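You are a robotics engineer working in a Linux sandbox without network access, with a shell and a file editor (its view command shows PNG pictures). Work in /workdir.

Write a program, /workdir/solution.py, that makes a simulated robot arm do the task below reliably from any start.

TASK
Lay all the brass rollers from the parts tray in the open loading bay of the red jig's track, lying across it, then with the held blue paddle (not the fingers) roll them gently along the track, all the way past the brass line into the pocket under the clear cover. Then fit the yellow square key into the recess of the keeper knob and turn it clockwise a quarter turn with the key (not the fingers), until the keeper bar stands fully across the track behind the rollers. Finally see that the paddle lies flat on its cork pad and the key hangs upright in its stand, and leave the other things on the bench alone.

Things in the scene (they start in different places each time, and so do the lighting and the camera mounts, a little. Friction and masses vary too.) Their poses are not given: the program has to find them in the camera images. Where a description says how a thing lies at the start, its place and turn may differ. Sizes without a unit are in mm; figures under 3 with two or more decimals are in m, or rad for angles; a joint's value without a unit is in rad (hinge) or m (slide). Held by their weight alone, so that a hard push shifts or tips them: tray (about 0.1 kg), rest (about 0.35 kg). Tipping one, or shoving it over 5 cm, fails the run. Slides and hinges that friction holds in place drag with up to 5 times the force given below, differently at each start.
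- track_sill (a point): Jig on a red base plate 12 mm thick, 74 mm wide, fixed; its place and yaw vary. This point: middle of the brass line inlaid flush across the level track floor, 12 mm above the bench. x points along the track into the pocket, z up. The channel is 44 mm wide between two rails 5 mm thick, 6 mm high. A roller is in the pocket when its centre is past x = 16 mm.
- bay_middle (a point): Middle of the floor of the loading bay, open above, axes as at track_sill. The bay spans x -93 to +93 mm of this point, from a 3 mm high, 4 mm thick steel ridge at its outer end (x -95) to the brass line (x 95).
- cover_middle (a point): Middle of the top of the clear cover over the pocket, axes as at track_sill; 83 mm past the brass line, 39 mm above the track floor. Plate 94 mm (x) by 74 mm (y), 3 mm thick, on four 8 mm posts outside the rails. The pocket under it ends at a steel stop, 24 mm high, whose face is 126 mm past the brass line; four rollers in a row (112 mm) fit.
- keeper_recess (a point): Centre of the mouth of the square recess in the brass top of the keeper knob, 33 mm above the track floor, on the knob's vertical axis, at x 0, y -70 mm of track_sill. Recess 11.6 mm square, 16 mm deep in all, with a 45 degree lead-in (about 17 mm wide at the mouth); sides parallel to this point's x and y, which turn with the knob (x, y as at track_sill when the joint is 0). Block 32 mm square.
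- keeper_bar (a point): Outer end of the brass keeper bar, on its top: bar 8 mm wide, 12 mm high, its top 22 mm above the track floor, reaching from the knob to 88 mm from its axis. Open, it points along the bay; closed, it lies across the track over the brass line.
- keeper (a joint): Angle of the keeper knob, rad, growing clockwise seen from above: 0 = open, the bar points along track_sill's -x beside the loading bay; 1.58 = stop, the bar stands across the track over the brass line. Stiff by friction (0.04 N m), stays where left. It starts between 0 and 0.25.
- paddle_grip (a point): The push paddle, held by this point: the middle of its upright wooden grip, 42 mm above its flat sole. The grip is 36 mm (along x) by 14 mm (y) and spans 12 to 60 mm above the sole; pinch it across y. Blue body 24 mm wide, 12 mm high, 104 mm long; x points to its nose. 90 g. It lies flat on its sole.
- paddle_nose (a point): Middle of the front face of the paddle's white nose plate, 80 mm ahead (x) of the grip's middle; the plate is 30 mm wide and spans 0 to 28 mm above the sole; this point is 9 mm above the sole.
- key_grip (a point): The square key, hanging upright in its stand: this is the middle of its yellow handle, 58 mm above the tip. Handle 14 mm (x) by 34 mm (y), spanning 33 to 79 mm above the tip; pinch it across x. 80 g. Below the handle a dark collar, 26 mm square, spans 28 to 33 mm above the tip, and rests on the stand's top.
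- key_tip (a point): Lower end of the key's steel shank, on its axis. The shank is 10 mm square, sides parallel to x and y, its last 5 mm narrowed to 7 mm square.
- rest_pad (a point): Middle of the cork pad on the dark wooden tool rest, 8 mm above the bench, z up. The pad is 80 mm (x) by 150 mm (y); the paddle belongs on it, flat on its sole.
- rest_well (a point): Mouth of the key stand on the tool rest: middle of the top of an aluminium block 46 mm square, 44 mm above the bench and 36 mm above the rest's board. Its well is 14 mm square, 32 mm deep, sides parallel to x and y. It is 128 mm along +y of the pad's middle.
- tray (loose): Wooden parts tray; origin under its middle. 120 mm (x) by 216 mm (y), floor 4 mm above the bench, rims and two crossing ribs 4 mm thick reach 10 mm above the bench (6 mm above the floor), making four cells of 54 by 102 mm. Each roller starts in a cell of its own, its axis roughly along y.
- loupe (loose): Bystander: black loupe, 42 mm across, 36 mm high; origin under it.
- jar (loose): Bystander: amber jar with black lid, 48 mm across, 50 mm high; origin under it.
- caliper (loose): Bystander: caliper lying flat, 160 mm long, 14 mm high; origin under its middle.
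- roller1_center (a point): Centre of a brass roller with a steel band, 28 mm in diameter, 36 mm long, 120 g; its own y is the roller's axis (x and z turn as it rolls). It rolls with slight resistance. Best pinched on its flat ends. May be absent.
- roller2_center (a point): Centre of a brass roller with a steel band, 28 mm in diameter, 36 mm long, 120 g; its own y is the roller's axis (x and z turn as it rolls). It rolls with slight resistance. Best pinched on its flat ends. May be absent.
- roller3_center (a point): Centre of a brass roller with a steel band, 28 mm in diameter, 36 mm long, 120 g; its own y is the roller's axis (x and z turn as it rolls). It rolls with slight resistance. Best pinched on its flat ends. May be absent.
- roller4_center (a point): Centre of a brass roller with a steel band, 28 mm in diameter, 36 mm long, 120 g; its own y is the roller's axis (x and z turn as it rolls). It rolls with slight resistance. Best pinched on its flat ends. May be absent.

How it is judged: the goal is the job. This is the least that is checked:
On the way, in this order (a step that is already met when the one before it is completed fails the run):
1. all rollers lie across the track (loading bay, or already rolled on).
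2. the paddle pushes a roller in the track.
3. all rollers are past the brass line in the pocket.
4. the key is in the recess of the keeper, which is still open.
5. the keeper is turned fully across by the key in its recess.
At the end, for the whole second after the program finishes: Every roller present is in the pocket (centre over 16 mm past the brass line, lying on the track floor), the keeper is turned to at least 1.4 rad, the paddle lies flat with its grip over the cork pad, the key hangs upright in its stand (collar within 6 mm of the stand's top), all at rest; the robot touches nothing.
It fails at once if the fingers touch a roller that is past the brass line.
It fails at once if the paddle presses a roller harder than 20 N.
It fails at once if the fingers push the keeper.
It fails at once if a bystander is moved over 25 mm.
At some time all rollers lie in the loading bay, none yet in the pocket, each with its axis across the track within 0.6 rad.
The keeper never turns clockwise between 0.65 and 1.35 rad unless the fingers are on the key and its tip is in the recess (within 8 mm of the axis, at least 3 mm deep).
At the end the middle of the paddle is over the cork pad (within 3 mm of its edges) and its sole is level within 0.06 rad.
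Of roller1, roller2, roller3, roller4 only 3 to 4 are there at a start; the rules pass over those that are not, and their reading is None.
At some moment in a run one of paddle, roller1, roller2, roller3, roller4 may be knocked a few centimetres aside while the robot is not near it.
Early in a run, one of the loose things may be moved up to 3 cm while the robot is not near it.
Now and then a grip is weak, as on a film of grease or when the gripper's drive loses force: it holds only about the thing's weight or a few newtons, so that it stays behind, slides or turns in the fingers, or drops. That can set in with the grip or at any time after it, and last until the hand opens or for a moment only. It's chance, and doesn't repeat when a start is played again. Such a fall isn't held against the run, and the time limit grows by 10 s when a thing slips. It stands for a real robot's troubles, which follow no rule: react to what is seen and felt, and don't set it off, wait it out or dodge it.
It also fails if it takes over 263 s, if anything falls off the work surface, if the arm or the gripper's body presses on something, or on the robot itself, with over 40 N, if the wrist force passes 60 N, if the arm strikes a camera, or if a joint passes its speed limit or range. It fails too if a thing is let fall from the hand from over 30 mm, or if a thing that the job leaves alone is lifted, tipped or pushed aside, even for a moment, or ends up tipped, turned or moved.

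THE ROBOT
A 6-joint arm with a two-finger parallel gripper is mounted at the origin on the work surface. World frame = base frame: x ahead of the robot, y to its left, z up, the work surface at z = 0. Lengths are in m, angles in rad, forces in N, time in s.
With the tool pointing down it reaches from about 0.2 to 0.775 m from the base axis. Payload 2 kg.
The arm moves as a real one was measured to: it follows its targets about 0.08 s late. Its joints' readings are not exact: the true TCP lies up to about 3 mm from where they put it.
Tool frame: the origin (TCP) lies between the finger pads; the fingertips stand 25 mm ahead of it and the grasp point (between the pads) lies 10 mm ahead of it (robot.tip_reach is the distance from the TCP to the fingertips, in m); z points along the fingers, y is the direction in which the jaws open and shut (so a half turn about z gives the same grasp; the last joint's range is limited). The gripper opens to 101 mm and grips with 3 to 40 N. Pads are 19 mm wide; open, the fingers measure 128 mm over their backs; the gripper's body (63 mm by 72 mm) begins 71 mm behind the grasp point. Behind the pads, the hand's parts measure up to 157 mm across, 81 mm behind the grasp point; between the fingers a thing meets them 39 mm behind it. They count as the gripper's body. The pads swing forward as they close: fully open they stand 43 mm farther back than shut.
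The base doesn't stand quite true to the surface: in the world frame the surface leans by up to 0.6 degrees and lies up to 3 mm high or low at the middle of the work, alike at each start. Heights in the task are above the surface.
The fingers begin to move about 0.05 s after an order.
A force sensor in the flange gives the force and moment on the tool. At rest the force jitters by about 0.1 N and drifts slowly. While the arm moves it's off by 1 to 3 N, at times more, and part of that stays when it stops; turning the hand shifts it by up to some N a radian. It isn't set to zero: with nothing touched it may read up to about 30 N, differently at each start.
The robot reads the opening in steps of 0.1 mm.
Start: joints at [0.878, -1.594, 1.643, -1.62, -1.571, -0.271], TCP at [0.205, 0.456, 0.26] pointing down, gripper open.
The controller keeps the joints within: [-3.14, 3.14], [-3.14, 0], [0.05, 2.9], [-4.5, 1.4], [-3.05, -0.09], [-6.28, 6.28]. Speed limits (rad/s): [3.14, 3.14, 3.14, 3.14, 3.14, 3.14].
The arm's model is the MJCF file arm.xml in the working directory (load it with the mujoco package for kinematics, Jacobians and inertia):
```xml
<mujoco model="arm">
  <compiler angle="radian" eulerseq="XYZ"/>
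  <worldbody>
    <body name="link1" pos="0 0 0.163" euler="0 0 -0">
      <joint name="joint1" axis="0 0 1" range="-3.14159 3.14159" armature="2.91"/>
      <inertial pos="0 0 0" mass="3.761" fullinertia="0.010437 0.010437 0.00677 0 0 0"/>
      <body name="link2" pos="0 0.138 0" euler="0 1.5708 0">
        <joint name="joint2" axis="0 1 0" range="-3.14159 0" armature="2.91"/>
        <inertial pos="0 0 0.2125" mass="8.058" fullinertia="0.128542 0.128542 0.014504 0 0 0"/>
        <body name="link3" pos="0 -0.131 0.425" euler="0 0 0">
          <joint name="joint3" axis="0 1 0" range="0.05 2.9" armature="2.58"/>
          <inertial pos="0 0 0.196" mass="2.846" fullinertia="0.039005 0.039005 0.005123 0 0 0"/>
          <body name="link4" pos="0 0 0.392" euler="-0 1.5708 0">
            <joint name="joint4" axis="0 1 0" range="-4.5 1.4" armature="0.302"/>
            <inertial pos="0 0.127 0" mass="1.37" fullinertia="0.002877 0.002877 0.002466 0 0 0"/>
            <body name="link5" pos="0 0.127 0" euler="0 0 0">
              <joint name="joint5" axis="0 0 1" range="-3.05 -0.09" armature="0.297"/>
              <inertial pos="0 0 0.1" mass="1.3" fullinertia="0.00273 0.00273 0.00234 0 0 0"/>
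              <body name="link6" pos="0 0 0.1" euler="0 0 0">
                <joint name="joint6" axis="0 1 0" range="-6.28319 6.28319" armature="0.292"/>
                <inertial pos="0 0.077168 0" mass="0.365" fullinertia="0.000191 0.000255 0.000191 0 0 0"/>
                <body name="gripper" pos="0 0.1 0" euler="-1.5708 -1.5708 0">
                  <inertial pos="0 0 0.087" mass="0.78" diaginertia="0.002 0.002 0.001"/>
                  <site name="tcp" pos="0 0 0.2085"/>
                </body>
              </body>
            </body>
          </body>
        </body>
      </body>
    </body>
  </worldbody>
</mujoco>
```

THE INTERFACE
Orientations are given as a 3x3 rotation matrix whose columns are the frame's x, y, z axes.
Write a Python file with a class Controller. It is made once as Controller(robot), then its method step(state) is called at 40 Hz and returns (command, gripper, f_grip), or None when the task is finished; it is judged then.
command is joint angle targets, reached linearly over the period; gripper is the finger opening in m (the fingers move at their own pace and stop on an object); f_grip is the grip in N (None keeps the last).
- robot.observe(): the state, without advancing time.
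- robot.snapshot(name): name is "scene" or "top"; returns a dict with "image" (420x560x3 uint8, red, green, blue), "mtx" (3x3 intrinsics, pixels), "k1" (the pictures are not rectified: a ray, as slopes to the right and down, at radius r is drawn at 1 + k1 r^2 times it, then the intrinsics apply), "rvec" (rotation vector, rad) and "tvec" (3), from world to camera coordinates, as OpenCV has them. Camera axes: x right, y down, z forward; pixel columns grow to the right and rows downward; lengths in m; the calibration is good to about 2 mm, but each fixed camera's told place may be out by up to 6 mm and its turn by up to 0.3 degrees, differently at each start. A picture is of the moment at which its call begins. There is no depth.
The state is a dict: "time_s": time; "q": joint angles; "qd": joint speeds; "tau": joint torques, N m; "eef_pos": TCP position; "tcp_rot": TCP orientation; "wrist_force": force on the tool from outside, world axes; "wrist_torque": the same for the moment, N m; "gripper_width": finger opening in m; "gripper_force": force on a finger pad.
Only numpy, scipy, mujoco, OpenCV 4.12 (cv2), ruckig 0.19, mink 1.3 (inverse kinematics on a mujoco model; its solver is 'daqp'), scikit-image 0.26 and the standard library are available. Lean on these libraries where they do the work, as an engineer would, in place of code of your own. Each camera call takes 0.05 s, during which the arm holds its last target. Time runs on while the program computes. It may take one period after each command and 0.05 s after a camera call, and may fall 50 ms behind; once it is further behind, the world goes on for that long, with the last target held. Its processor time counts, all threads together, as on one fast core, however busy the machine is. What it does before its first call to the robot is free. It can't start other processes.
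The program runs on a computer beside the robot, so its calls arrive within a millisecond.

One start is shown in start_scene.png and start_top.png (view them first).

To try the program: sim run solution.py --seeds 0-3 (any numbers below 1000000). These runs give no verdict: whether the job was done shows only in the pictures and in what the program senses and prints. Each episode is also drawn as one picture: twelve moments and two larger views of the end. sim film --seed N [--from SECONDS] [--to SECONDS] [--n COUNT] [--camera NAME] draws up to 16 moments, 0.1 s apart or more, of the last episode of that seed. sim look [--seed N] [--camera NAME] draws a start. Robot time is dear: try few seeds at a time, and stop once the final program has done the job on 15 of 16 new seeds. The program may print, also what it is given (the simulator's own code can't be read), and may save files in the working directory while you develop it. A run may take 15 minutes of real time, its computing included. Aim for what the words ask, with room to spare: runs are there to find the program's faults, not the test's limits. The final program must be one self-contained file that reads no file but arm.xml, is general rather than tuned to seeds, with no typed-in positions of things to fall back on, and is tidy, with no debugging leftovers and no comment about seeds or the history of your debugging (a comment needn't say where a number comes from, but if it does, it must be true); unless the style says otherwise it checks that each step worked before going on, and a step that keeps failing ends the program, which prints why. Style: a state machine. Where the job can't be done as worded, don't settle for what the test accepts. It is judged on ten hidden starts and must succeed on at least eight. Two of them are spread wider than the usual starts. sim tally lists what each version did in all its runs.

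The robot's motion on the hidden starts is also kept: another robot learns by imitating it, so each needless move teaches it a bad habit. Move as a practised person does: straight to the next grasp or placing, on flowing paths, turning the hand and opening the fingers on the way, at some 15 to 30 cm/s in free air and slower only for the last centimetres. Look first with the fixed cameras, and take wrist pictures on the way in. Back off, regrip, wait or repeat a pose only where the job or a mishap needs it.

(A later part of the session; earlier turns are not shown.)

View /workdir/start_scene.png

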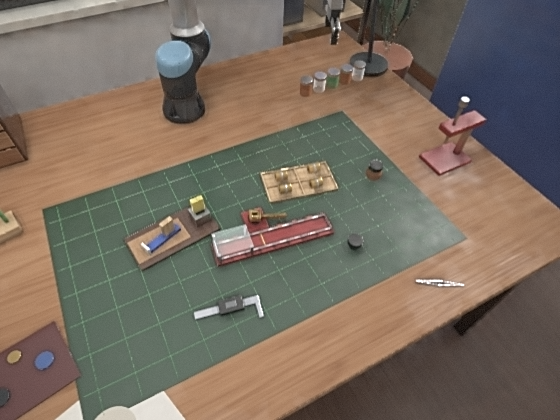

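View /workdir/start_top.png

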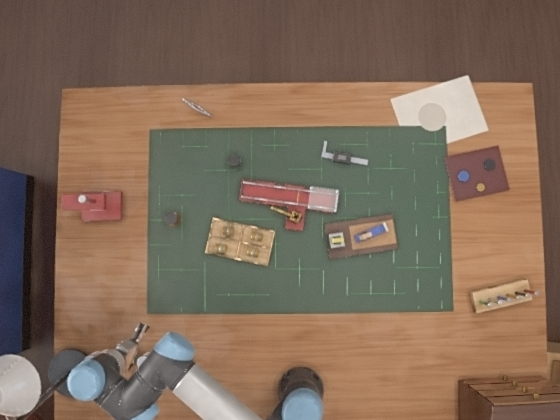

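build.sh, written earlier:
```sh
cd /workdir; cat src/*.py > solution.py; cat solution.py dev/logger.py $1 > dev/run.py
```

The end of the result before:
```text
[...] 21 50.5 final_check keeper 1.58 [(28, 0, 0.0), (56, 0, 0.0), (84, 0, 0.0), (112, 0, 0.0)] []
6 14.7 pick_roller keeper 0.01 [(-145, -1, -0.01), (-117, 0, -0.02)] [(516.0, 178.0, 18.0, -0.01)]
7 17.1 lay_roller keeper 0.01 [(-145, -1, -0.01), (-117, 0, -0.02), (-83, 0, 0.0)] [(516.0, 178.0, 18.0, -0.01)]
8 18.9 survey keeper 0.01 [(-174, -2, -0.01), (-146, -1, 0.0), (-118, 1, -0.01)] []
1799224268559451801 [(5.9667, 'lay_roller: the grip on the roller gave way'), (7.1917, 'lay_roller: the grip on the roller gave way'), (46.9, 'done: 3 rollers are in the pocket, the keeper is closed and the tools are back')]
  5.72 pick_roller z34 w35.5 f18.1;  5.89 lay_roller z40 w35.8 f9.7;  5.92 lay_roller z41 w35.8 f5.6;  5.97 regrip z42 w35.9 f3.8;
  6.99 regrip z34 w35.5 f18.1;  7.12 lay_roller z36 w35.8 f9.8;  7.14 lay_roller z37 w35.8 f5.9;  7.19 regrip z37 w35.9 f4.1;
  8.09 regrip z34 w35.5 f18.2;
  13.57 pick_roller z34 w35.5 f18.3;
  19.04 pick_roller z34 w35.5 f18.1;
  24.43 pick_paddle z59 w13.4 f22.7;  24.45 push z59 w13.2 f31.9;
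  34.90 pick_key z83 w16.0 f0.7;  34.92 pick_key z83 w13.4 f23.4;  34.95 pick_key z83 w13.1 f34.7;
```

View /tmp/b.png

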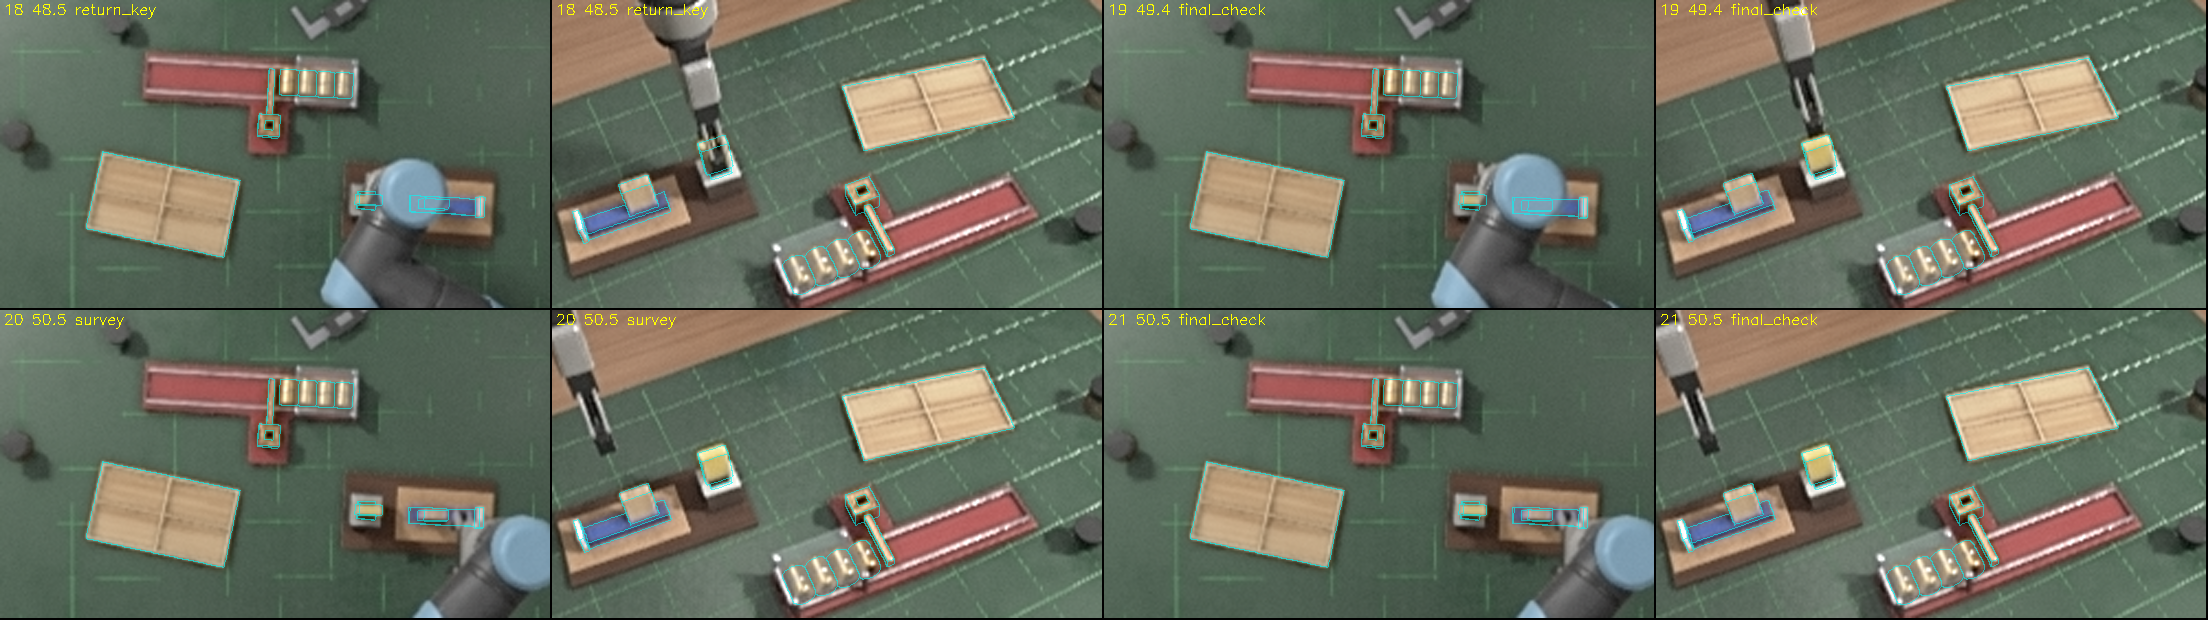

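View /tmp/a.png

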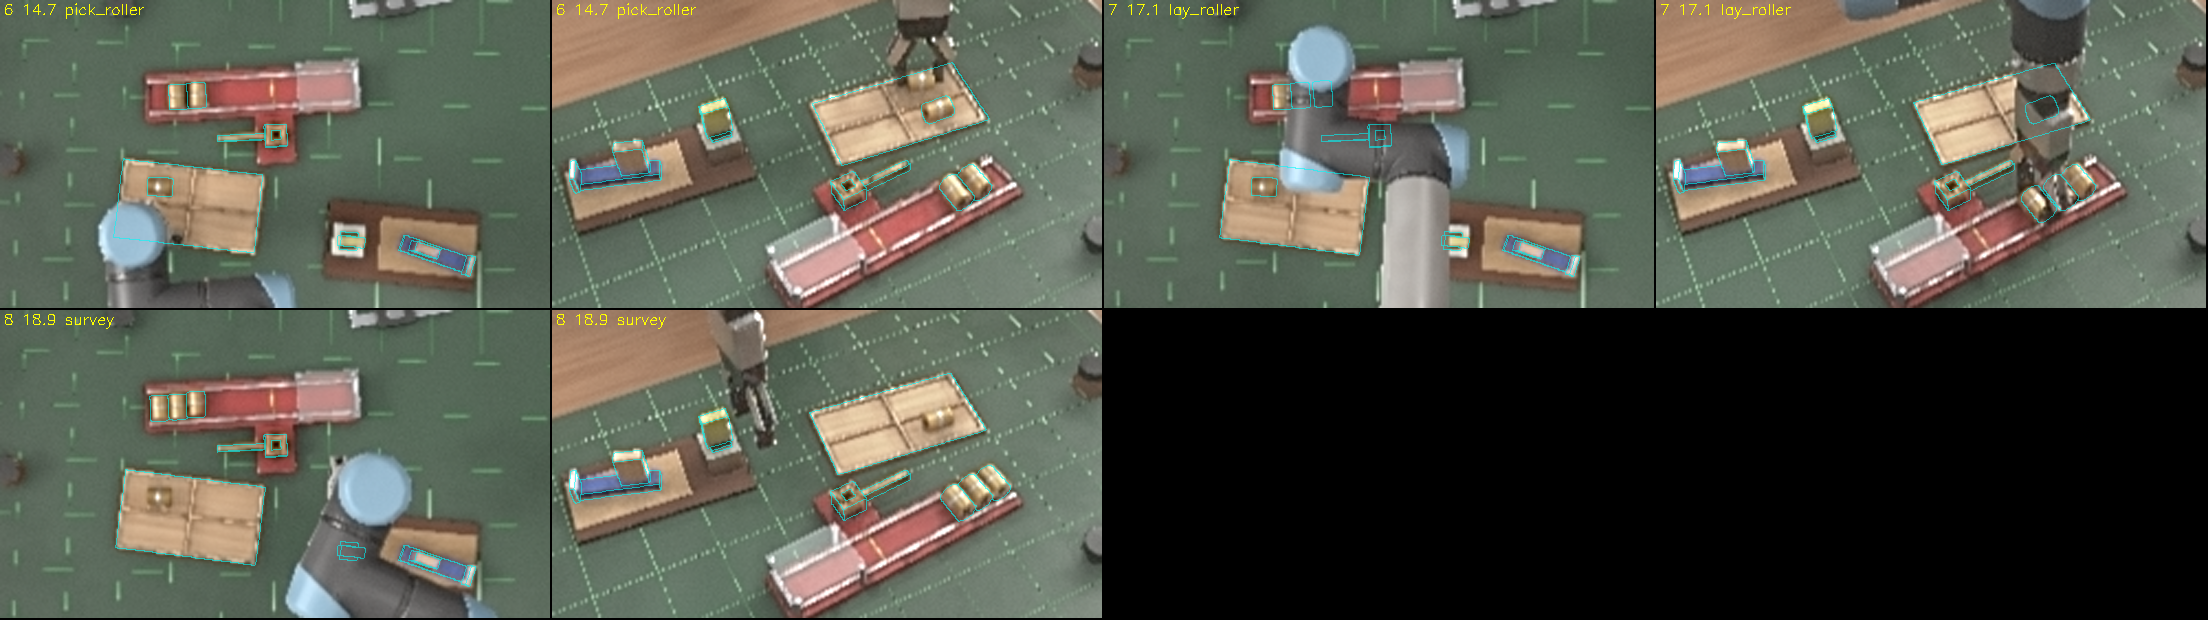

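```bash
cd /workdir && cat > /tmp/tp.py <<'E'
from util2 import *
pts=np.array([[.52,.17,.034,-.1,0],[.52,.17,.046,-.1,0],[.52,.17,.1,-.1,0],[.665,.11,.1,1.53,0],[.665,.11,.07,1.53,0],[.665,.11,.06,1.53,0],[.665,.11,.042,1.53,0]])
p=np.array([h for h,l in timed_path(pts,[BRISK,CRUISE,CRUISE,CRUISE,BRISK,.04])])
print(np.linalg.norm(np.diff(p*METRIC,axis=0),axis=1)/DT)
E
dev/py /tmp/tp.py; dev/py - <<'E'
from sub import *
sub(C,"""    ramp = 2 * ACCELERATION * np.r_[0, np.cumsum(ds)]
""","""    s = np.r_[0, np.cumsum(ds)]
    ramp = 2 * ACCELERATION * s
""",
"""    index = np.mean([np.interp(ticks + k * DT, t, np.arange(len(t))) for k in (-2, -1, 0, 1, 2)], axis=0)
    samples = np.array([np.interp(index, np.arange(len(t)), column) for column in curve.T]).T / METRIC
    return list(zip(samples, leg_of[index.round().astype(int)]))
""","""    gone = np.mean([np.interp(ticks + k * DT, t, s) for k in (-2, -1, 0, 1, 2)], axis=0)
    samples = np.array([np.interp(gone, s, column) for column in curve.T]).T / METRIC
    return list(zip(samples, leg_of[np.searchsorted(s[:-1], gone)]))
""",
"""        if scene.missing() > 0 or (scene.loose and not any(roller.sure for roller in scene.loose)):
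            self.wanted = (scene.tray[:3, 3] if scene.loose else scene.jig[:3, 3], A_ROLLER)
            return self.survey
        if scene.loose or scene.crooked():
            return self.pick_roller
""","""        if scene.missing() > 0:
            self.wanted = (scene.tray[:3, 3], A_ROLLER)
            return self.survey
        if scene.crooked() or any(roller.sure for roller in scene.loose):
            return self.pick_roller
        if scene.loose:
            return self.approach
""",
"        return self.first_approach\n","        return self.approach\n",
"""or [roller.T for roller in scene.loose if roller.sure]
        return min(poses, key=lambda T: apart(T, scene.jig @ pose(-0.09)))
""","""or [roller.T for roller in scene.loose if roller.sure]
        return min(poses or [roller.T for roller in scene.loose], key=lambda T: apart(T, scene.jig @ pose(-0.09)))
""",
'''    def first_approach(self):
        """Stops above the first roller to see the wrist near the work, which trues the cameras for the grasp."""
''','''    def approach(self):
        """Looks from just above a roller: the first, where the sight of the wrist trues the cameras for the grasp,
        or one that the arm has been hiding."""
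''',
"""        self.scene.calibrate()
        self.scene.read_loose()
        return self.choose()
""","""        self.scene.calibrate()
        self.scene.read_loose()
        state = self.choose()
        self.wanted = (grasp.T[:3, 3], A_ROLLER)
        return self.survey if state == self.approach else state
""",
"self.lift_off + 0.035","self.lift_off + 0.045")
sub(S,'''        return max((np.corrcoef(self.views[name].image[square][..., 0].ravel(), before.ravel())[0, 1]
                    for name, (square, before) in roller.looks.items() if self.views[name].free[square].mean() > 0.95),
                   default=0.0)
''','''        best = 0.0
        for name, (square, before) in roller.looks.items():
            now, free = self.views[name].image[square][..., 0], self.views[name].free[square] > 0
            if free.mean() > 0.7:
                best = max(best, np.corrcoef(now[free], before[free])[0, 1])
        return best
''',"[(0, 0, 0)] if kind is THE_KEY","[(0, 0, -0.012)] if kind is THE_KEY")
E
dev/py /tmp/tp.py
```

```text
[0.01 0.02 0.04 0.06 0.08 0.1  0.11 0.14 0.19 0.2  0.2  0.21 0.22 0.22 0.23 0.24 0.26 0.27 0.28 0.29 0.29 0.29 0.29 0.29 0.35 0.38 0.21 0.25 0.28 0.29 0.29 0.29 0.29
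 0.29 0.29 0.28 0.25 0.21 0.34 0.39 0.29 0.29 0.29 0.29 0.29 0.28 0.26 0.25 0.22 0.2  0.18 0.16 0.15 0.14 0.13 0.13 0.11 0.09 0.07 0.06 0.05 0.04 0.04 0.04 0.04 0.04
 0.04 0.04 0.04 0.04 0.04 0.04 0.04 0.04 0.04 0.03 0.03 0.02 0.01 0.   0.  ]
[0.01 0.02 0.04 0.06 0.08 0.1  0.12 0.15 0.17 0.19 0.2  0.21 0.22 0.23 0.23 0.25 0.26 0.27 0.28 0.29 0.29 0.29 0.29 0.29 0.29 0.29 0.29 0.29 0.29 0.29 0.29 0.29 0.29
 0.29 0.29 0.29 0.29 0.29 0.29 0.29 0.29 0.29 0.29 0.29 0.29 0.28 0.26 0.25 0.23 0.2  0.18 0.17 0.15 0.15 0.14 0.12 0.11 0.09 0.07 0.06 0.05 0.04 0.04 0.04 0.04 0.04
 0.04 0.04 0.04 0.04 0.04 0.04 0.04 0.04 0.04 0.03 0.03 0.02 0.01 0.   0.  ]
```

```bash
cd /workdir && dev/py - <<'E'
from sub import *
sub(C,"MOST_MISHAPS, MOST_VISITS = 4, 10  # for any one state","MOST_MISHAPS, MOST_VISITS = 4, 16  # for any one state: mishaps in a row, and visits in all",
"""                state = yield from state()
""","""                state = yield from state()
                mishaps[name] = 0
""")
E
cat > dev/inject.py <<'E'

import random as _r
_Log=Controller
class Controller(_Log):
    def __init__(s,robot):
        super().__init__(robot); s._until=-1; s._cur=None; s._cnt=Counter()
        s._plan={(st,n):_r.uniform(*rg) for st,n,rg in PLAN}
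    def step(s,st):
        r=super().step(st); t=st['time_s']
        if s.current!=s._cur: s._cur=s.current; s._t0=t; s._cnt[s._cur]+=1
        k=(s._cur,s._cnt[s._cur])
        if k in s._plan and t-s._t0>s._plan[k] and s.held:
            print('   INJECT',k,'%.2f'%s._plan.pop(k),'at %.1f'%t,s.target[:3]*1e3); s._until=t+.25; s._w=s.width+.003
        if r and t<s._until: r=(r[0],s._w,r[2])
        return r
E
(echo "PLAN=[('lay_roller',1,(.5,1.)),('lay_roller',3,(1.,1.6)),('push',1,(.5,1.2)),('insert_key',1,(.6,1.4))]"; cat dev/inject.py) > dev/x1.py; sh dev/build.sh dev/x1.py; sim run dev/run.py --seeds 6,9,10,11 | grep -v drawn
```

```text
seed 6: ran (90.24 s, 3.57 s of it while the program computed)
  peaks (forces smoothed over 0.04 s; joint_speed as a share of its limit): {'wrist_N': 13.38, 'joint_speed': 0.74}
  printed:
    id 1799224383080022032
       INJECT ('lay_roller', 1) 0.53 at 5.7 [588.39 147.42  98.57]
    [   6.2 s] lay_roller: the roller slipped out of the fingers
       INJECT ('lay_roller', 3) 1.12 at 25.4 [654.19 101.99  99.57]
    [  25.9 s] lay_roller: the roller slipped out of the fingers
    [  49.0 s] push: the grip on the paddle gave way
       INJECT ('insert_key', 1) 0.76 at 63.7 [522.16 -84.43 154.13]
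    [  64.2 s] insert_key: the key slipped out of the fingers
       press_in short 0.0 shift [0.   0.66] 1.6 s
       press_in short 0.0 shift [-2.    0.12] 1.3 s
       turned, keeper 1.58 shift [-1.9 -0.1]
       press_in short 0.0 shift [0. 0.] 1.5 s
    [  88.8 s] done: 4 rollers are in the pocket, the keeper is closed and the tools are back
    first_look@0 approach@1 pickR@4 layR@5 recover@6 survey@6 pickR@8 turnR_over@12 survey@16 pickR@17 layR@20 pickR@22 layR@24 recover@26 survey@26 pickR@30 layR@34 pickR@36 layR@39 pickR@41 layR@44 pick_paddle@46 push@49 regrip@49 push@50 return_paddle@58 pick_key@61 insert_key@63 recover@64 survey@64 pick_key@66 return_key@70 pick_key@75 insert_key@78 turn_key@81 return_key@84 final_check@88 end@89
       end: keeper 1.58 track [28, 56, 84, 112] paddle [ 1.52 25.59 42.  ]
seed 9: stopped at 79.21 s: the force at the wrist passed 60 N (79.21 s, 4.02 s of it while the program computed)
  peaks (forces smoothed over 0.04 s; joint_speed as a share of its limit): {'wrist_N': 61.86, 'joint_speed': 0.67}
  printed:
    id 1799224383019048229
       INJECT ('lay_roller', 1) 0.54 at 5.9 [586.35 152.53  98.57]
    [   6.3 s] lay_roller: the roller slipped out of the fingers
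       INJECT ('lay_roller', 3) 1.20 at 15.8 [657.91 119.17  92.39]
    [  16.2 s] lay_roller: the roller slipped out of the fingers
    [  16.9 s] lay_roller: the roller slipped out of the fingers
    [  17.6 s] lay_roller: the roller slipped out of the fingers
    [  18.2 s] survey: the hand met something on its way
       INJECT ('push', 1) 1.13 at 34.2 [563.7  -72.28 166.13]
    [  34.6 s] push: the paddle slipped out of the fingers
    [  42.2 s] push: the paddle was stopped 119 mm short
    [  43.1 s] the paddle has moved in the fingers
    [  53.1 s] the paddle has moved in the fingers
       INJECT ('insert_key', 1) 0.73 at 73.1 [ 543.26 -112.97  154.13]
    [  73.6 s] insert_key: the key slipped out of the fingers
seed 10: ran (51.21 s, 3.31 s of it while the program computed)
  peaks (forces smoothed over 0.04 s; joint_speed as a share of its limit): {'wrist_N': 21.76, 'joint_speed': 0.44}
  printed:
    id 1799224383003843448
       INJECT ('lay_roller', 1) 0.85 at 6.4 [534.32 -25.73 100.66]
    [   6.8 s] lay_roller: the roller slipped out of the fingers
       INJECT ('lay_roller', 3) 1.53 at 17.3 [681.82  15.7   87.53]
    [  17.8 s] the roller touched down 19 mm early
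       INJECT ('push', 1) 1.10 at 29.9 [706.28 198.4  115.45]
    [  30.1 s] the paddle has moved in the fingers
    [  30.5 s] return_paddle: the paddle slipped out of the fingers
       INJECT ('insert_key', 1) 1.35 at 47.4 [581.42  68.94 155.13]
    [  47.9 s] insert_key: the key slipped out of the fingers
    [  49.4 s] stopped: the fingers can't get at the key
    first_look@0 approach@1 pickR@4 layR@6 recover@7 survey@7 pickR@8 layR@11 pickR@13 layR@16 approach@18 survey@20 pickR@22 layR@24 pick_paddle@26 push@29 return_paddle@30 recover@30 survey@31 pick_paddle@32 push@35 return_paddle@41 pick_key@44 insert_key@46 recover@48 survey@48 end@49
       end: keeper 0.17 track [56, 84, 112] paddle [-0.02 25.   42.  ]
seed 11: ran (61.63 s, 3.56 s of it while the program computed)
  peaks (forces smoothed over 0.04 s; joint_speed as a share of its limit): {'wrist_N': 19.23, 'joint_speed': 0.66}
  printed:
    id 1799224383085217236
       INJECT ('lay_roller', 1) 0.51 at 5.7 [566.78 139.8   97.33]
    [   6.1 s] lay_roller: the roller slipped out of the fingers
       INJECT ('lay_roller', 3) 1.45 at 15.9 [691.4   77.37  72.3 ]
    [  16.4 s] the roller touched down 14 mm early
       INJECT ('push', 1) 0.75 at 30.4 [ 541.55 -195.38  190.63]
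    [  30.8 s] push: the paddle slipped out of the fingers
    [  36.8 s] pick_paddle: the fingers met something beside the paddle
    [  42.7 s] pick_paddle: the fingers met something beside the paddle
    [  48.5 s] pick_paddle: the fingers met something beside the paddle
    [  54.4 s] pick_paddle: the fingers met something beside the paddle
    [  60.3 s] pick_paddle: the fingers met something beside the paddle
    [  60.3 s] stopped: pick_paddle keeps failing: the fingers met something beside the paddle
    first_look@0 approach@1 pickR@4 layR@5 recover@6 survey@6 pickR@8 layR@10 pickR@12 layR@14 pickR@17 layR@19 pickR@22 layR@24 pick_paddle@27 push@30 recover@31 survey@31 pick_paddle@32 recover@37 survey@37 pick_paddle@39 recover@43 survey@43 pick_paddle@45 recover@49 survey@49 pick_paddle@51 recover@54 survey@55 pick_paddle@57 end@60
       end: keeper 0.05 track [-148, -120, -92, -64] paddle [77.45 98.79 12.  ]
4 run
```

```bash
cd /workdir && dev/py dev/looks.py 1799224383019048229 15 22; cp /tmp/a.png /tmp/b.png;  dev/py dev/looks.py 1799224383019048229 34 80; dev/py - <<'E'
from util2 import *
R=read(1799224383019048229);trace(R,15.8,18.4,3);print();trace(R,77.5,80,2)
E
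```

View /tmp/b.png

View /tmp/a.png

```text
7 20.0 survey keeper 0.07 [(-148, 0, -0.0), (-109, 1, 0.18)] [(487.0, 267.0, 18.0, 0.24)]
13 36.1 survey keeper 0.06 [(-148, 0, -0.0), (-105, 1, 0.15), (-75, -1, 0.01), (-47, 0, 0.03)] []
14 37.8 pick_paddle keeper 0.06 [(-149, 0, -0.01), (-104, 1, 0.14), (-75, 0, 0.01), (-47, -1, 0.03)] []
15 40.0 push keeper 0.06 [(-149, 0, -0.01), (-104, 1, 0.14), (-75, 0, 0.01), (-47, -1, 0.03)] []
16 43.1 recover keeper 0.06 [(-149, 0, -0.01), (-104, 1, 0.14), (-75, 0, 0.01), (-47, -1, 0.03)] []
17 45.9 return_paddle keeper 0.06 [(-125, 1, -0.03), (-97, 1, -0.01), (-69, -4, -0.03), (-41, 0, 0.05)] []
18 46.9 return_paddle keeper 0.06 [(-125, 0, -0.03), (-97, 0, -0.01), (-69, -4, -0.02), (-41, 0, 0.03)] []
19 48.5 survey keeper 0.06 [(-125, 0, -0.03), (-97, 1, -0.01), (-69, -4, -0.02), (-41, 0, 0.04)] []
20 50.3 pick_paddle keeper 0.06 [(-125, 0, -0.03), (-97, 1, -0.01), (-69, -4, -0.03), (-41, 0, 0.03)] []
21 53.1 push keeper 0.06 [(-125, 0, -0.03), (-97, 1, -0.01), (-69, -4, -0.03), (-41, 0, 0.03)] []
22 55.8 return_paddle keeper 0.06 [(-125, 0, -0.02), (-97, 1, -0.01), (-69, -4, -0.03), (-41, 0, 0.04)] []
23 56.9 return_paddle keeper 0.06 [(-125, 0, -0.03), (-97, 0, -0.01), (-69, -4, -0.03), (-41, 0, 0.02)] []
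24 58.3 survey keeper 0.06 [(-125, 0, -0.03), (-97, 0, -0.01), (-69, -4, -0.03), (-41, 0, 0.04)] []
25 60.1 pick_paddle keeper 0.06 [(-125, 0, -0.02), (-97, 0, -0.01), (-69, -4, -0.03), (-41, 0, 0.02)] []
26 62.9 push keeper 0.06 [(-125, 0, -0.02), (-97, 0, -0.01), (-69, -4, -0.03), (-41, 0, 0.02)] []
27 69.1 return_paddle keeper 0.06 [(28, 0, 0.0), (56, 0, 0.0), (84, 0, 0.0), (112, 0, 0.0)] []
28 70.1 return_paddle keeper 0.06 [(28, 0, 0.0), (56, 0, 0.0), (84, 0, 0.0), (112, 0, 0.0)] []
29 72.2 pick_key keeper 0.06 [(28, 0, 0.0), (56, 0, 0.0), (84, 0, 0.0), (112, 0, 0.0)] []
30 75.0 survey keeper 0.06 [(28, 0, 0.0), (56, 0, 0.0), (84, 0, 0.0), (112, 0, 0.0)] []
31 79.0 pick_key keeper 0.06 [(28, 0, 0.0), (56, 0, 0.0), (84, 0, 0.0), (112, 0, 0.0)] []
15.85 lay_roller [664.31 117.44  87.62] [-1.43  0.  ] [-13.55   3.67   7.68] [0. 0. 0. 0. 0. 0.] 35.5 18.7
15.93 lay_roller [670.06 115.89  78.43] [-1.48  0.  ] [-8.21  2.19 10.9 ] [ 0.5  -0.51  0.58 -0.01 -0.05 -0.01] 38.5 0.0
16.00 lay_roller [671.32 115.55  68.32] [-1.49  0.  ] [-2.62  0.64 12.42] [ 0.24  0.5   0.61 -0.01 -0.07 -0.03] 38.5 0.0
16.07 lay_roller [671.32 115.55  61.25] [-1.49  0.  ] [-0.33 -0.04  9.46] [-0.56  0.29 -0.37  0.02  0.03 -0.02] 38.5 0.0
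16.15 lay_roller [671.32 115.55  57.52] [-1.49  0.  ] [-0.19 -0.06  5.28] [-0.34  0.31 -1.45  0.02  0.1  -0.03] 33.4 0.0
16.23 lay_roller [671.32 115.55  55.95] [-1.49  0.  ] [ 1.58 -0.06  5.  ] [-8.09  0.86 43.6  -0.2   2.79 -0.11] 27.1 21.6
16.30 recover [671.32 115.55  55.95] [-1.49  0.  ] [ 2.09 -0.08  4.83] [-11.69   0.79  50.96  -0.35   3.76  -0.11] 27.1 25.8
16.38 recover [671.32 115.55  55.95] [-1.49  0.  ] [ 2.2  -0.08  4.89] [-11.33   0.24  49.02  -0.36   3.66  -0.12] 27.1 24.8
16.45 recover [671.32 115.55  55.95] [-1.49  0.  ] [ 2.2  -0.08  4.9 ] [-11.03   0.44  48.42  -0.37   3.61  -0.11] 27.1 24.5
16.52 recover [671.32 115.55  55.95] [-1.49  0.  ] [ 2.2  -0.08  4.92] [-11.22   0.16  48.64  -0.36   3.6   -0.11] 27.1 24.4
16.60 recover [671.32 115.55  56.76] [-1.49  0.  ] [ 2.19 -0.08  4.12] [-10.83   0.3   47.9   -0.36   3.52  -0.11] 27.1 24.2
16.68 recover [671.32 115.55  60.55] [-1.49  0.  ] [ 2.05 -0.07  0.64] [-6.37  0.64 36.29 -0.18  1.95 -0.07] 26.9 18.5
16.75 recover [673.28 115.52  59.92] [-1.49 -0.  ] [0.48 0.19 2.8 ] [ 3.31  2.73 27.12  0.52 -0.98 -0.01] 17.9 13.4
16.82 recover [673.28 115.52  59.92] [-1.49 -0.  ] [ 1.57 -0.    3.75] [-14.22  -0.53  40.32  -0.61   4.89  -0.17] 5.8 20.1
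16.90 lay_roller [673.28 115.52  59.92] [-1.49 -0.  ] [ 1.47 -0.11  3.83] [-11.52  -0.52  40.09  -0.51   3.9   -0.16] 5.5 20.4
16.98 recover [673.28 115.52  59.92] [-1.49 -0.  ] [ 1.49 -0.13  3.87] [-11.23  -0.57  39.73  -0.52   3.83  -0.16] 5.5 20.3
17.05 recover [673.28 115.52  59.92] [-1.49 -0.  ] [ 1.48 -0.14  3.86] [-11.17  -0.35  39.73  -0.51   3.81  -0.16] 5.5 20.2
17.12 recover [673.28 115.52  59.92] [-1.49 -0.  ] [ 1.48 -0.12  3.87] [-11.1   -0.58  39.66  -0.51   3.81  -0.16] 5.5 20.2
17.20 recover [673.28 115.52  59.92] [-1.49 -0.  ] [ 1.48 -0.13  3.87] [-11.08  -0.45  39.61  -0.52   3.81  -0.16] 5.5 20.2
17.27 recover [673.28 115.52  60.72] [-1.49 -0.  ] [ 1.48 -0.14  3.07] [-11.14  -0.35  39.28  -0.51   3.74  -0.16] 5.5 19.9
17.35 recover [673.28 115.52  64.51] [-1.49 -0.  ] [ 1.73 -0.03 -0.29] [-1.59 -0.21 24.51 -0.07  0.19 -0.03] 2.0 12.9
17.43 recover [675.04 115.54  62.95] [-1.49 -0.  ] [-0.41  0.02  1.88] [ 0.41  0.49  6.77  0.11 -0.08 -0.03] 0.1 3.0
17.50 recover [675.04 115.54  62.95] [-1.49 -0.  ] [ 0.49 -0.11  1.64] [-3.29 -0.49 16.41 -0.32  1.26 -0.07] 0.1 8.0
17.57 lay_roller [675.04 115.54  62.95] [-1.49 -0.  ] [ 0.72 -0.13  1.64] [-3.82 -0.4  16.67 -0.32  1.32 -0.06] 0.1 8.2
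17.65 recover [675.04 115.54  62.95] [-1.49 -0.  ] [ 0.71 -0.13  1.64] [-3.78 -0.29 16.85 -0.32  1.31 -0.06] 0.1 8.1
17.73 recover [675.04 115.54  62.95] [-1.49 -0.  ] [ 0.71 -0.14  1.64] [-3.65 -0.18 16.64 -0.33  1.3  -0.06] 0.1 8.1
17.80 recover [675.04 115.54  62.95] [-1.49 -0.  ] [ 0.72 -0.14  1.64] [-3.61 -0.13 16.56 -0.33  1.3  -0.06] 0.1 8.0
17.88 recover [675.04 115.54  62.95] [-1.49 -0.  ] [ 0.72 -0.14  1.64] [-3.58 -0.18 16.49 -0.32  1.3  -0.06] 0.1 8.0
17.95 survey [675.04 115.54  63.76] [-1.49 -0.  ] [ 0.71 -0.14  0.85] [-3.29 -0.25 16.22 -0.32  1.26 -0.06] 0.1 7.8
18.02 survey [675.04 115.54  68.01] [-1.49 -0.  ] [ 0.52 -0.12 -3.09] [-0.51  0.37  6.09 -0.06  0.31 -0.04] 0.1 2.8
18.10 survey [675.37 115.49  63.31] [-1.49 -0.  ] [-0.01  0.02  2.7 ] [-0.41  0.41  2.26  0.05  0.07 -0.03] 0.0 0.0
18.18 survey [675.37 115.49  63.31] [-1.49 -0.  ] [ 0.47 -0.05  1.3 ] [-4.04 -0.26 14.84 -0.33  1.24 -0.06] 0.0 7.5
18.25 recover [675.37 115.49  63.31] [-1.49 -0.  ] [ 0.54 -0.13  1.34] [-3.12 -0.2  13.63 -0.29  1.09 -0.05] 0.0 6.8
18.32 recover [675.37 115.49  63.31] [-1.49 -0.  ] [ 0.58 -0.13  1.35] [-3.43 -0.27 13.37 -0.3   1.18 -0.05] 0.0 6.7
18.40 recover [675.37 115.49  63.31] [-1.49 -0.  ] [ 0.57 -0.13  1.34] [-3.25 -0.24 13.35 -0.3   1.16 -0.06] 0.0 6.7

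77.52 pick_key [582.48 -59.41  64.1 ] [ 0.9  -0.85] [ 0.   -0.01  2.81] [0. 0. 0. 0. 0. 0.] 60.0 0.0
77.57 pick_key [582.48 -59.41  62.6 ] [ 0.9  -0.85] [ 0.   -0.    2.81] [ 0.66 -0.06 -0.42  0.   -0.01  0.01] 60.0 0.0
77.62 pick_key [582.48 -59.41  61.1 ] [ 0.9  -0.85] [ 0.  -0.   2.8] [ 0.65 -0.06  0.43  0.   -0.01 -0.  ] 60.0 0.0
77.67 pick_key [582.48 -59.41  59.6 ] [ 0.9  -0.85] [-0.    0.    2.81] [ 0.76 -0.25 -0.5   0.   -0.01  0.01] 60.0 0.0
77.72 pick_key [582.48 -59.41  58.1 ] [ 0.9  -0.85] [-0.   -0.    2.81] [ 0.15 -0.25 -1.07  0.01 -0.02 -0.  ] 60.0 0.0
77.77 pick_key [582.48 -59.41  56.6 ] [ 0.9  -0.85] [0.   0.01 2.81] [ 0.23  0.44 -0.81  0.01 -0.02  0.  ] 60.0 0.0
77.82 pick_key [582.48 -59.41  55.1 ] [ 0.9  -0.85] [ 0.   -0.    2.81] [ 0.39  0.91 -0.43  0.   -0.02 -0.01] 60.0 0.0
77.87 pick_key [582.48 -59.41  53.6 ] [ 0.9  -0.85] [ 0.01 -0.    2.81] [ 0.35 -0.08 -0.79 -0.01 -0.02  0.  ] 60.0 0.0
77.92 pick_key [582.48 -59.41  52.1 ] [ 0.9  -0.85] [ 0.   -0.    2.81] [-0.22  0.26 -0.23  0.01 -0.    0.  ] 60.0 0.0
77.97 pick_key [582.48 -59.41  50.6 ] [ 0.9  -0.85] [ 0.   -0.    2.81] [ 0.45  0.48 -0.05  0.01 -0.01 -0.01] 60.0 0.0
78.02 pick_key [582.48 -59.41  49.1 ] [ 0.9  -0.85] [ 0.   -0.    2.81] [-0.06 -0.43 -0.38  0.   -0.01 -0.  ] 60.0 0.0
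78.07 pick_key [582.48 -59.41  47.6 ] [ 0.9  -0.85] [ 0.   -0.    2.81] [ 0.83  0.22 -0.06  0.   -0.   -0.  ] 60.0 0.0
78.12 pick_key [582.48 -59.41  46.1 ] [ 0.9  -0.85] [-0.  -0.   2.8] [ 0.25 -0.12 -0.37 -0.   -0.   -0.  ] 60.0 0.0
78.17 pick_key [582.48 -59.41  44.6 ] [ 0.9  -0.85] [-0.   0.   2.8] [ 0.28  0.24 -0.68  0.01 -0.01 -0.01] 60.0 0.0
78.22 pick_key [582.48 -59.41  43.1 ] [ 0.9  -0.85] [0.   0.   2.81] [-0.39  0.5  -0.59  0.01 -0.02 -0.01] 60.0 0.0
78.27 pick_key [582.48 -59.41  41.6 ] [ 0.9  -0.85] [-0.    0.01  2.81] [-0.06  0.94 -1.04  0.01 -0.02 -0.01] 60.0 0.0
78.32 pick_key [582.48 -59.41  40.1 ] [ 0.9  -0.85] [-0.    0.01  2.81] [ 0.78  0.54 -0.36  0.   -0.01 -0.01] 60.0 0.0
78.37 pick_key [582.48 -59.41  38.6 ] [ 0.9  -0.85] [0.   0.   2.81] [ 0.7   0.93 -0.33  0.   -0.02 -0.02] 60.0 0.0
78.42 pick_key [582.48 -59.41  37.1 ] [ 0.9  -0.85] [0.   0.   2.81] [ 0.49  0.33 -0.1  -0.   -0.   -0.01] 60.0 0.0
78.47 pick_key [582.48 -59.41  35.6 ] [ 0.9  -0.85] [0.   0.   2.81] [ 1.13  0.33 -0.7   0.01 -0.01 -0.01] 60.0 0.0
78.52 pick_key [582.48 -59.41  34.1 ] [ 0.9  -0.85] [-0.  -0.   2.8] [ 1.5   0.38 -0.44  0.   -0.01 -0.  ] 60.0 0.0
78.57 pick_key [582.48 -59.41  32.6 ] [ 0.9  -0.85] [0.   0.   2.81] [ 0.66 -0.12 -0.39  0.   -0.01 -0.  ] 60.0 0.0
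78.62 pick_key [582.48 -59.41  31.1 ] [ 0.9  -0.85] [-0.  -0.   2.8] [ 0.4   0.1  -0.42  0.   -0.02 -0.  ] 60.0 0.0
78.67 pick_key [582.48 -59.41  29.6 ] [ 0.9  -0.85] [-0.  -0.   2.8] [ 0.62 -0.39 -1.    0.   -0.02  0.  ] 60.0 0.0
78.72 pick_key [582.48 -59.41  28.17] [ 0.9  -0.85] [ 0.   -0.    2.75] [-0.1   0.01 -0.61 -0.01 -0.01 -0.  ] 60.0 0.0
78.77 pick_key [582.48 -59.41  27.17] [ 0.9  -0.85] [-0.   -0.    2.25] [ 0.27  0.   -0.35 -0.01 -0.   -0.  ] 60.0 0.0
78.82 pick_key [582.48 -59.41  26.77] [ 0.9  -0.85] [-0.02  0.01  1.34] [ 0.34 -0.28 -0.57 -0.02 -0.   -0.  ] 60.0 0.0
78.87 pick_key [582.48 -59.41  26.73] [ 0.9  -0.85] [-0.04  0.02  0.47] [ 0.26  0.26 -0.33 -0.02  0.01 -0.  ] 60.0 0.0
78.92 pick_key [582.48 -59.41  26.73] [ 0.9  -0.85] [-0.05  0.03  0.06] [ 0.47  0.28 -0.55 -0.01  0.    0.  ] 60.0 0.0
78.97 pick_key [582.48 -59.41  26.73] [ 0.9  -0.85] [-0.03  0.02 -0.02] [ 0.34 -0.09 -0.35  0.   -0.01 -0.  ] 60.0 0.0
79.02 pick_key [582.48 -59.41  26.73] [ 0.9  -0.85] [-0.01  0.01 -0.02] [ 0.34  0.13 -0.4  -0.01 -0.02 -0.01] 54.9 0.0
79.17 pick_key [582.48 -59.41  26.73] [ 0.9  -0.85] [-0.64  0.59 -0.31] [-46.82  -0.82  33.76   6.63   5.73   9.36] 37.1 28.9
```

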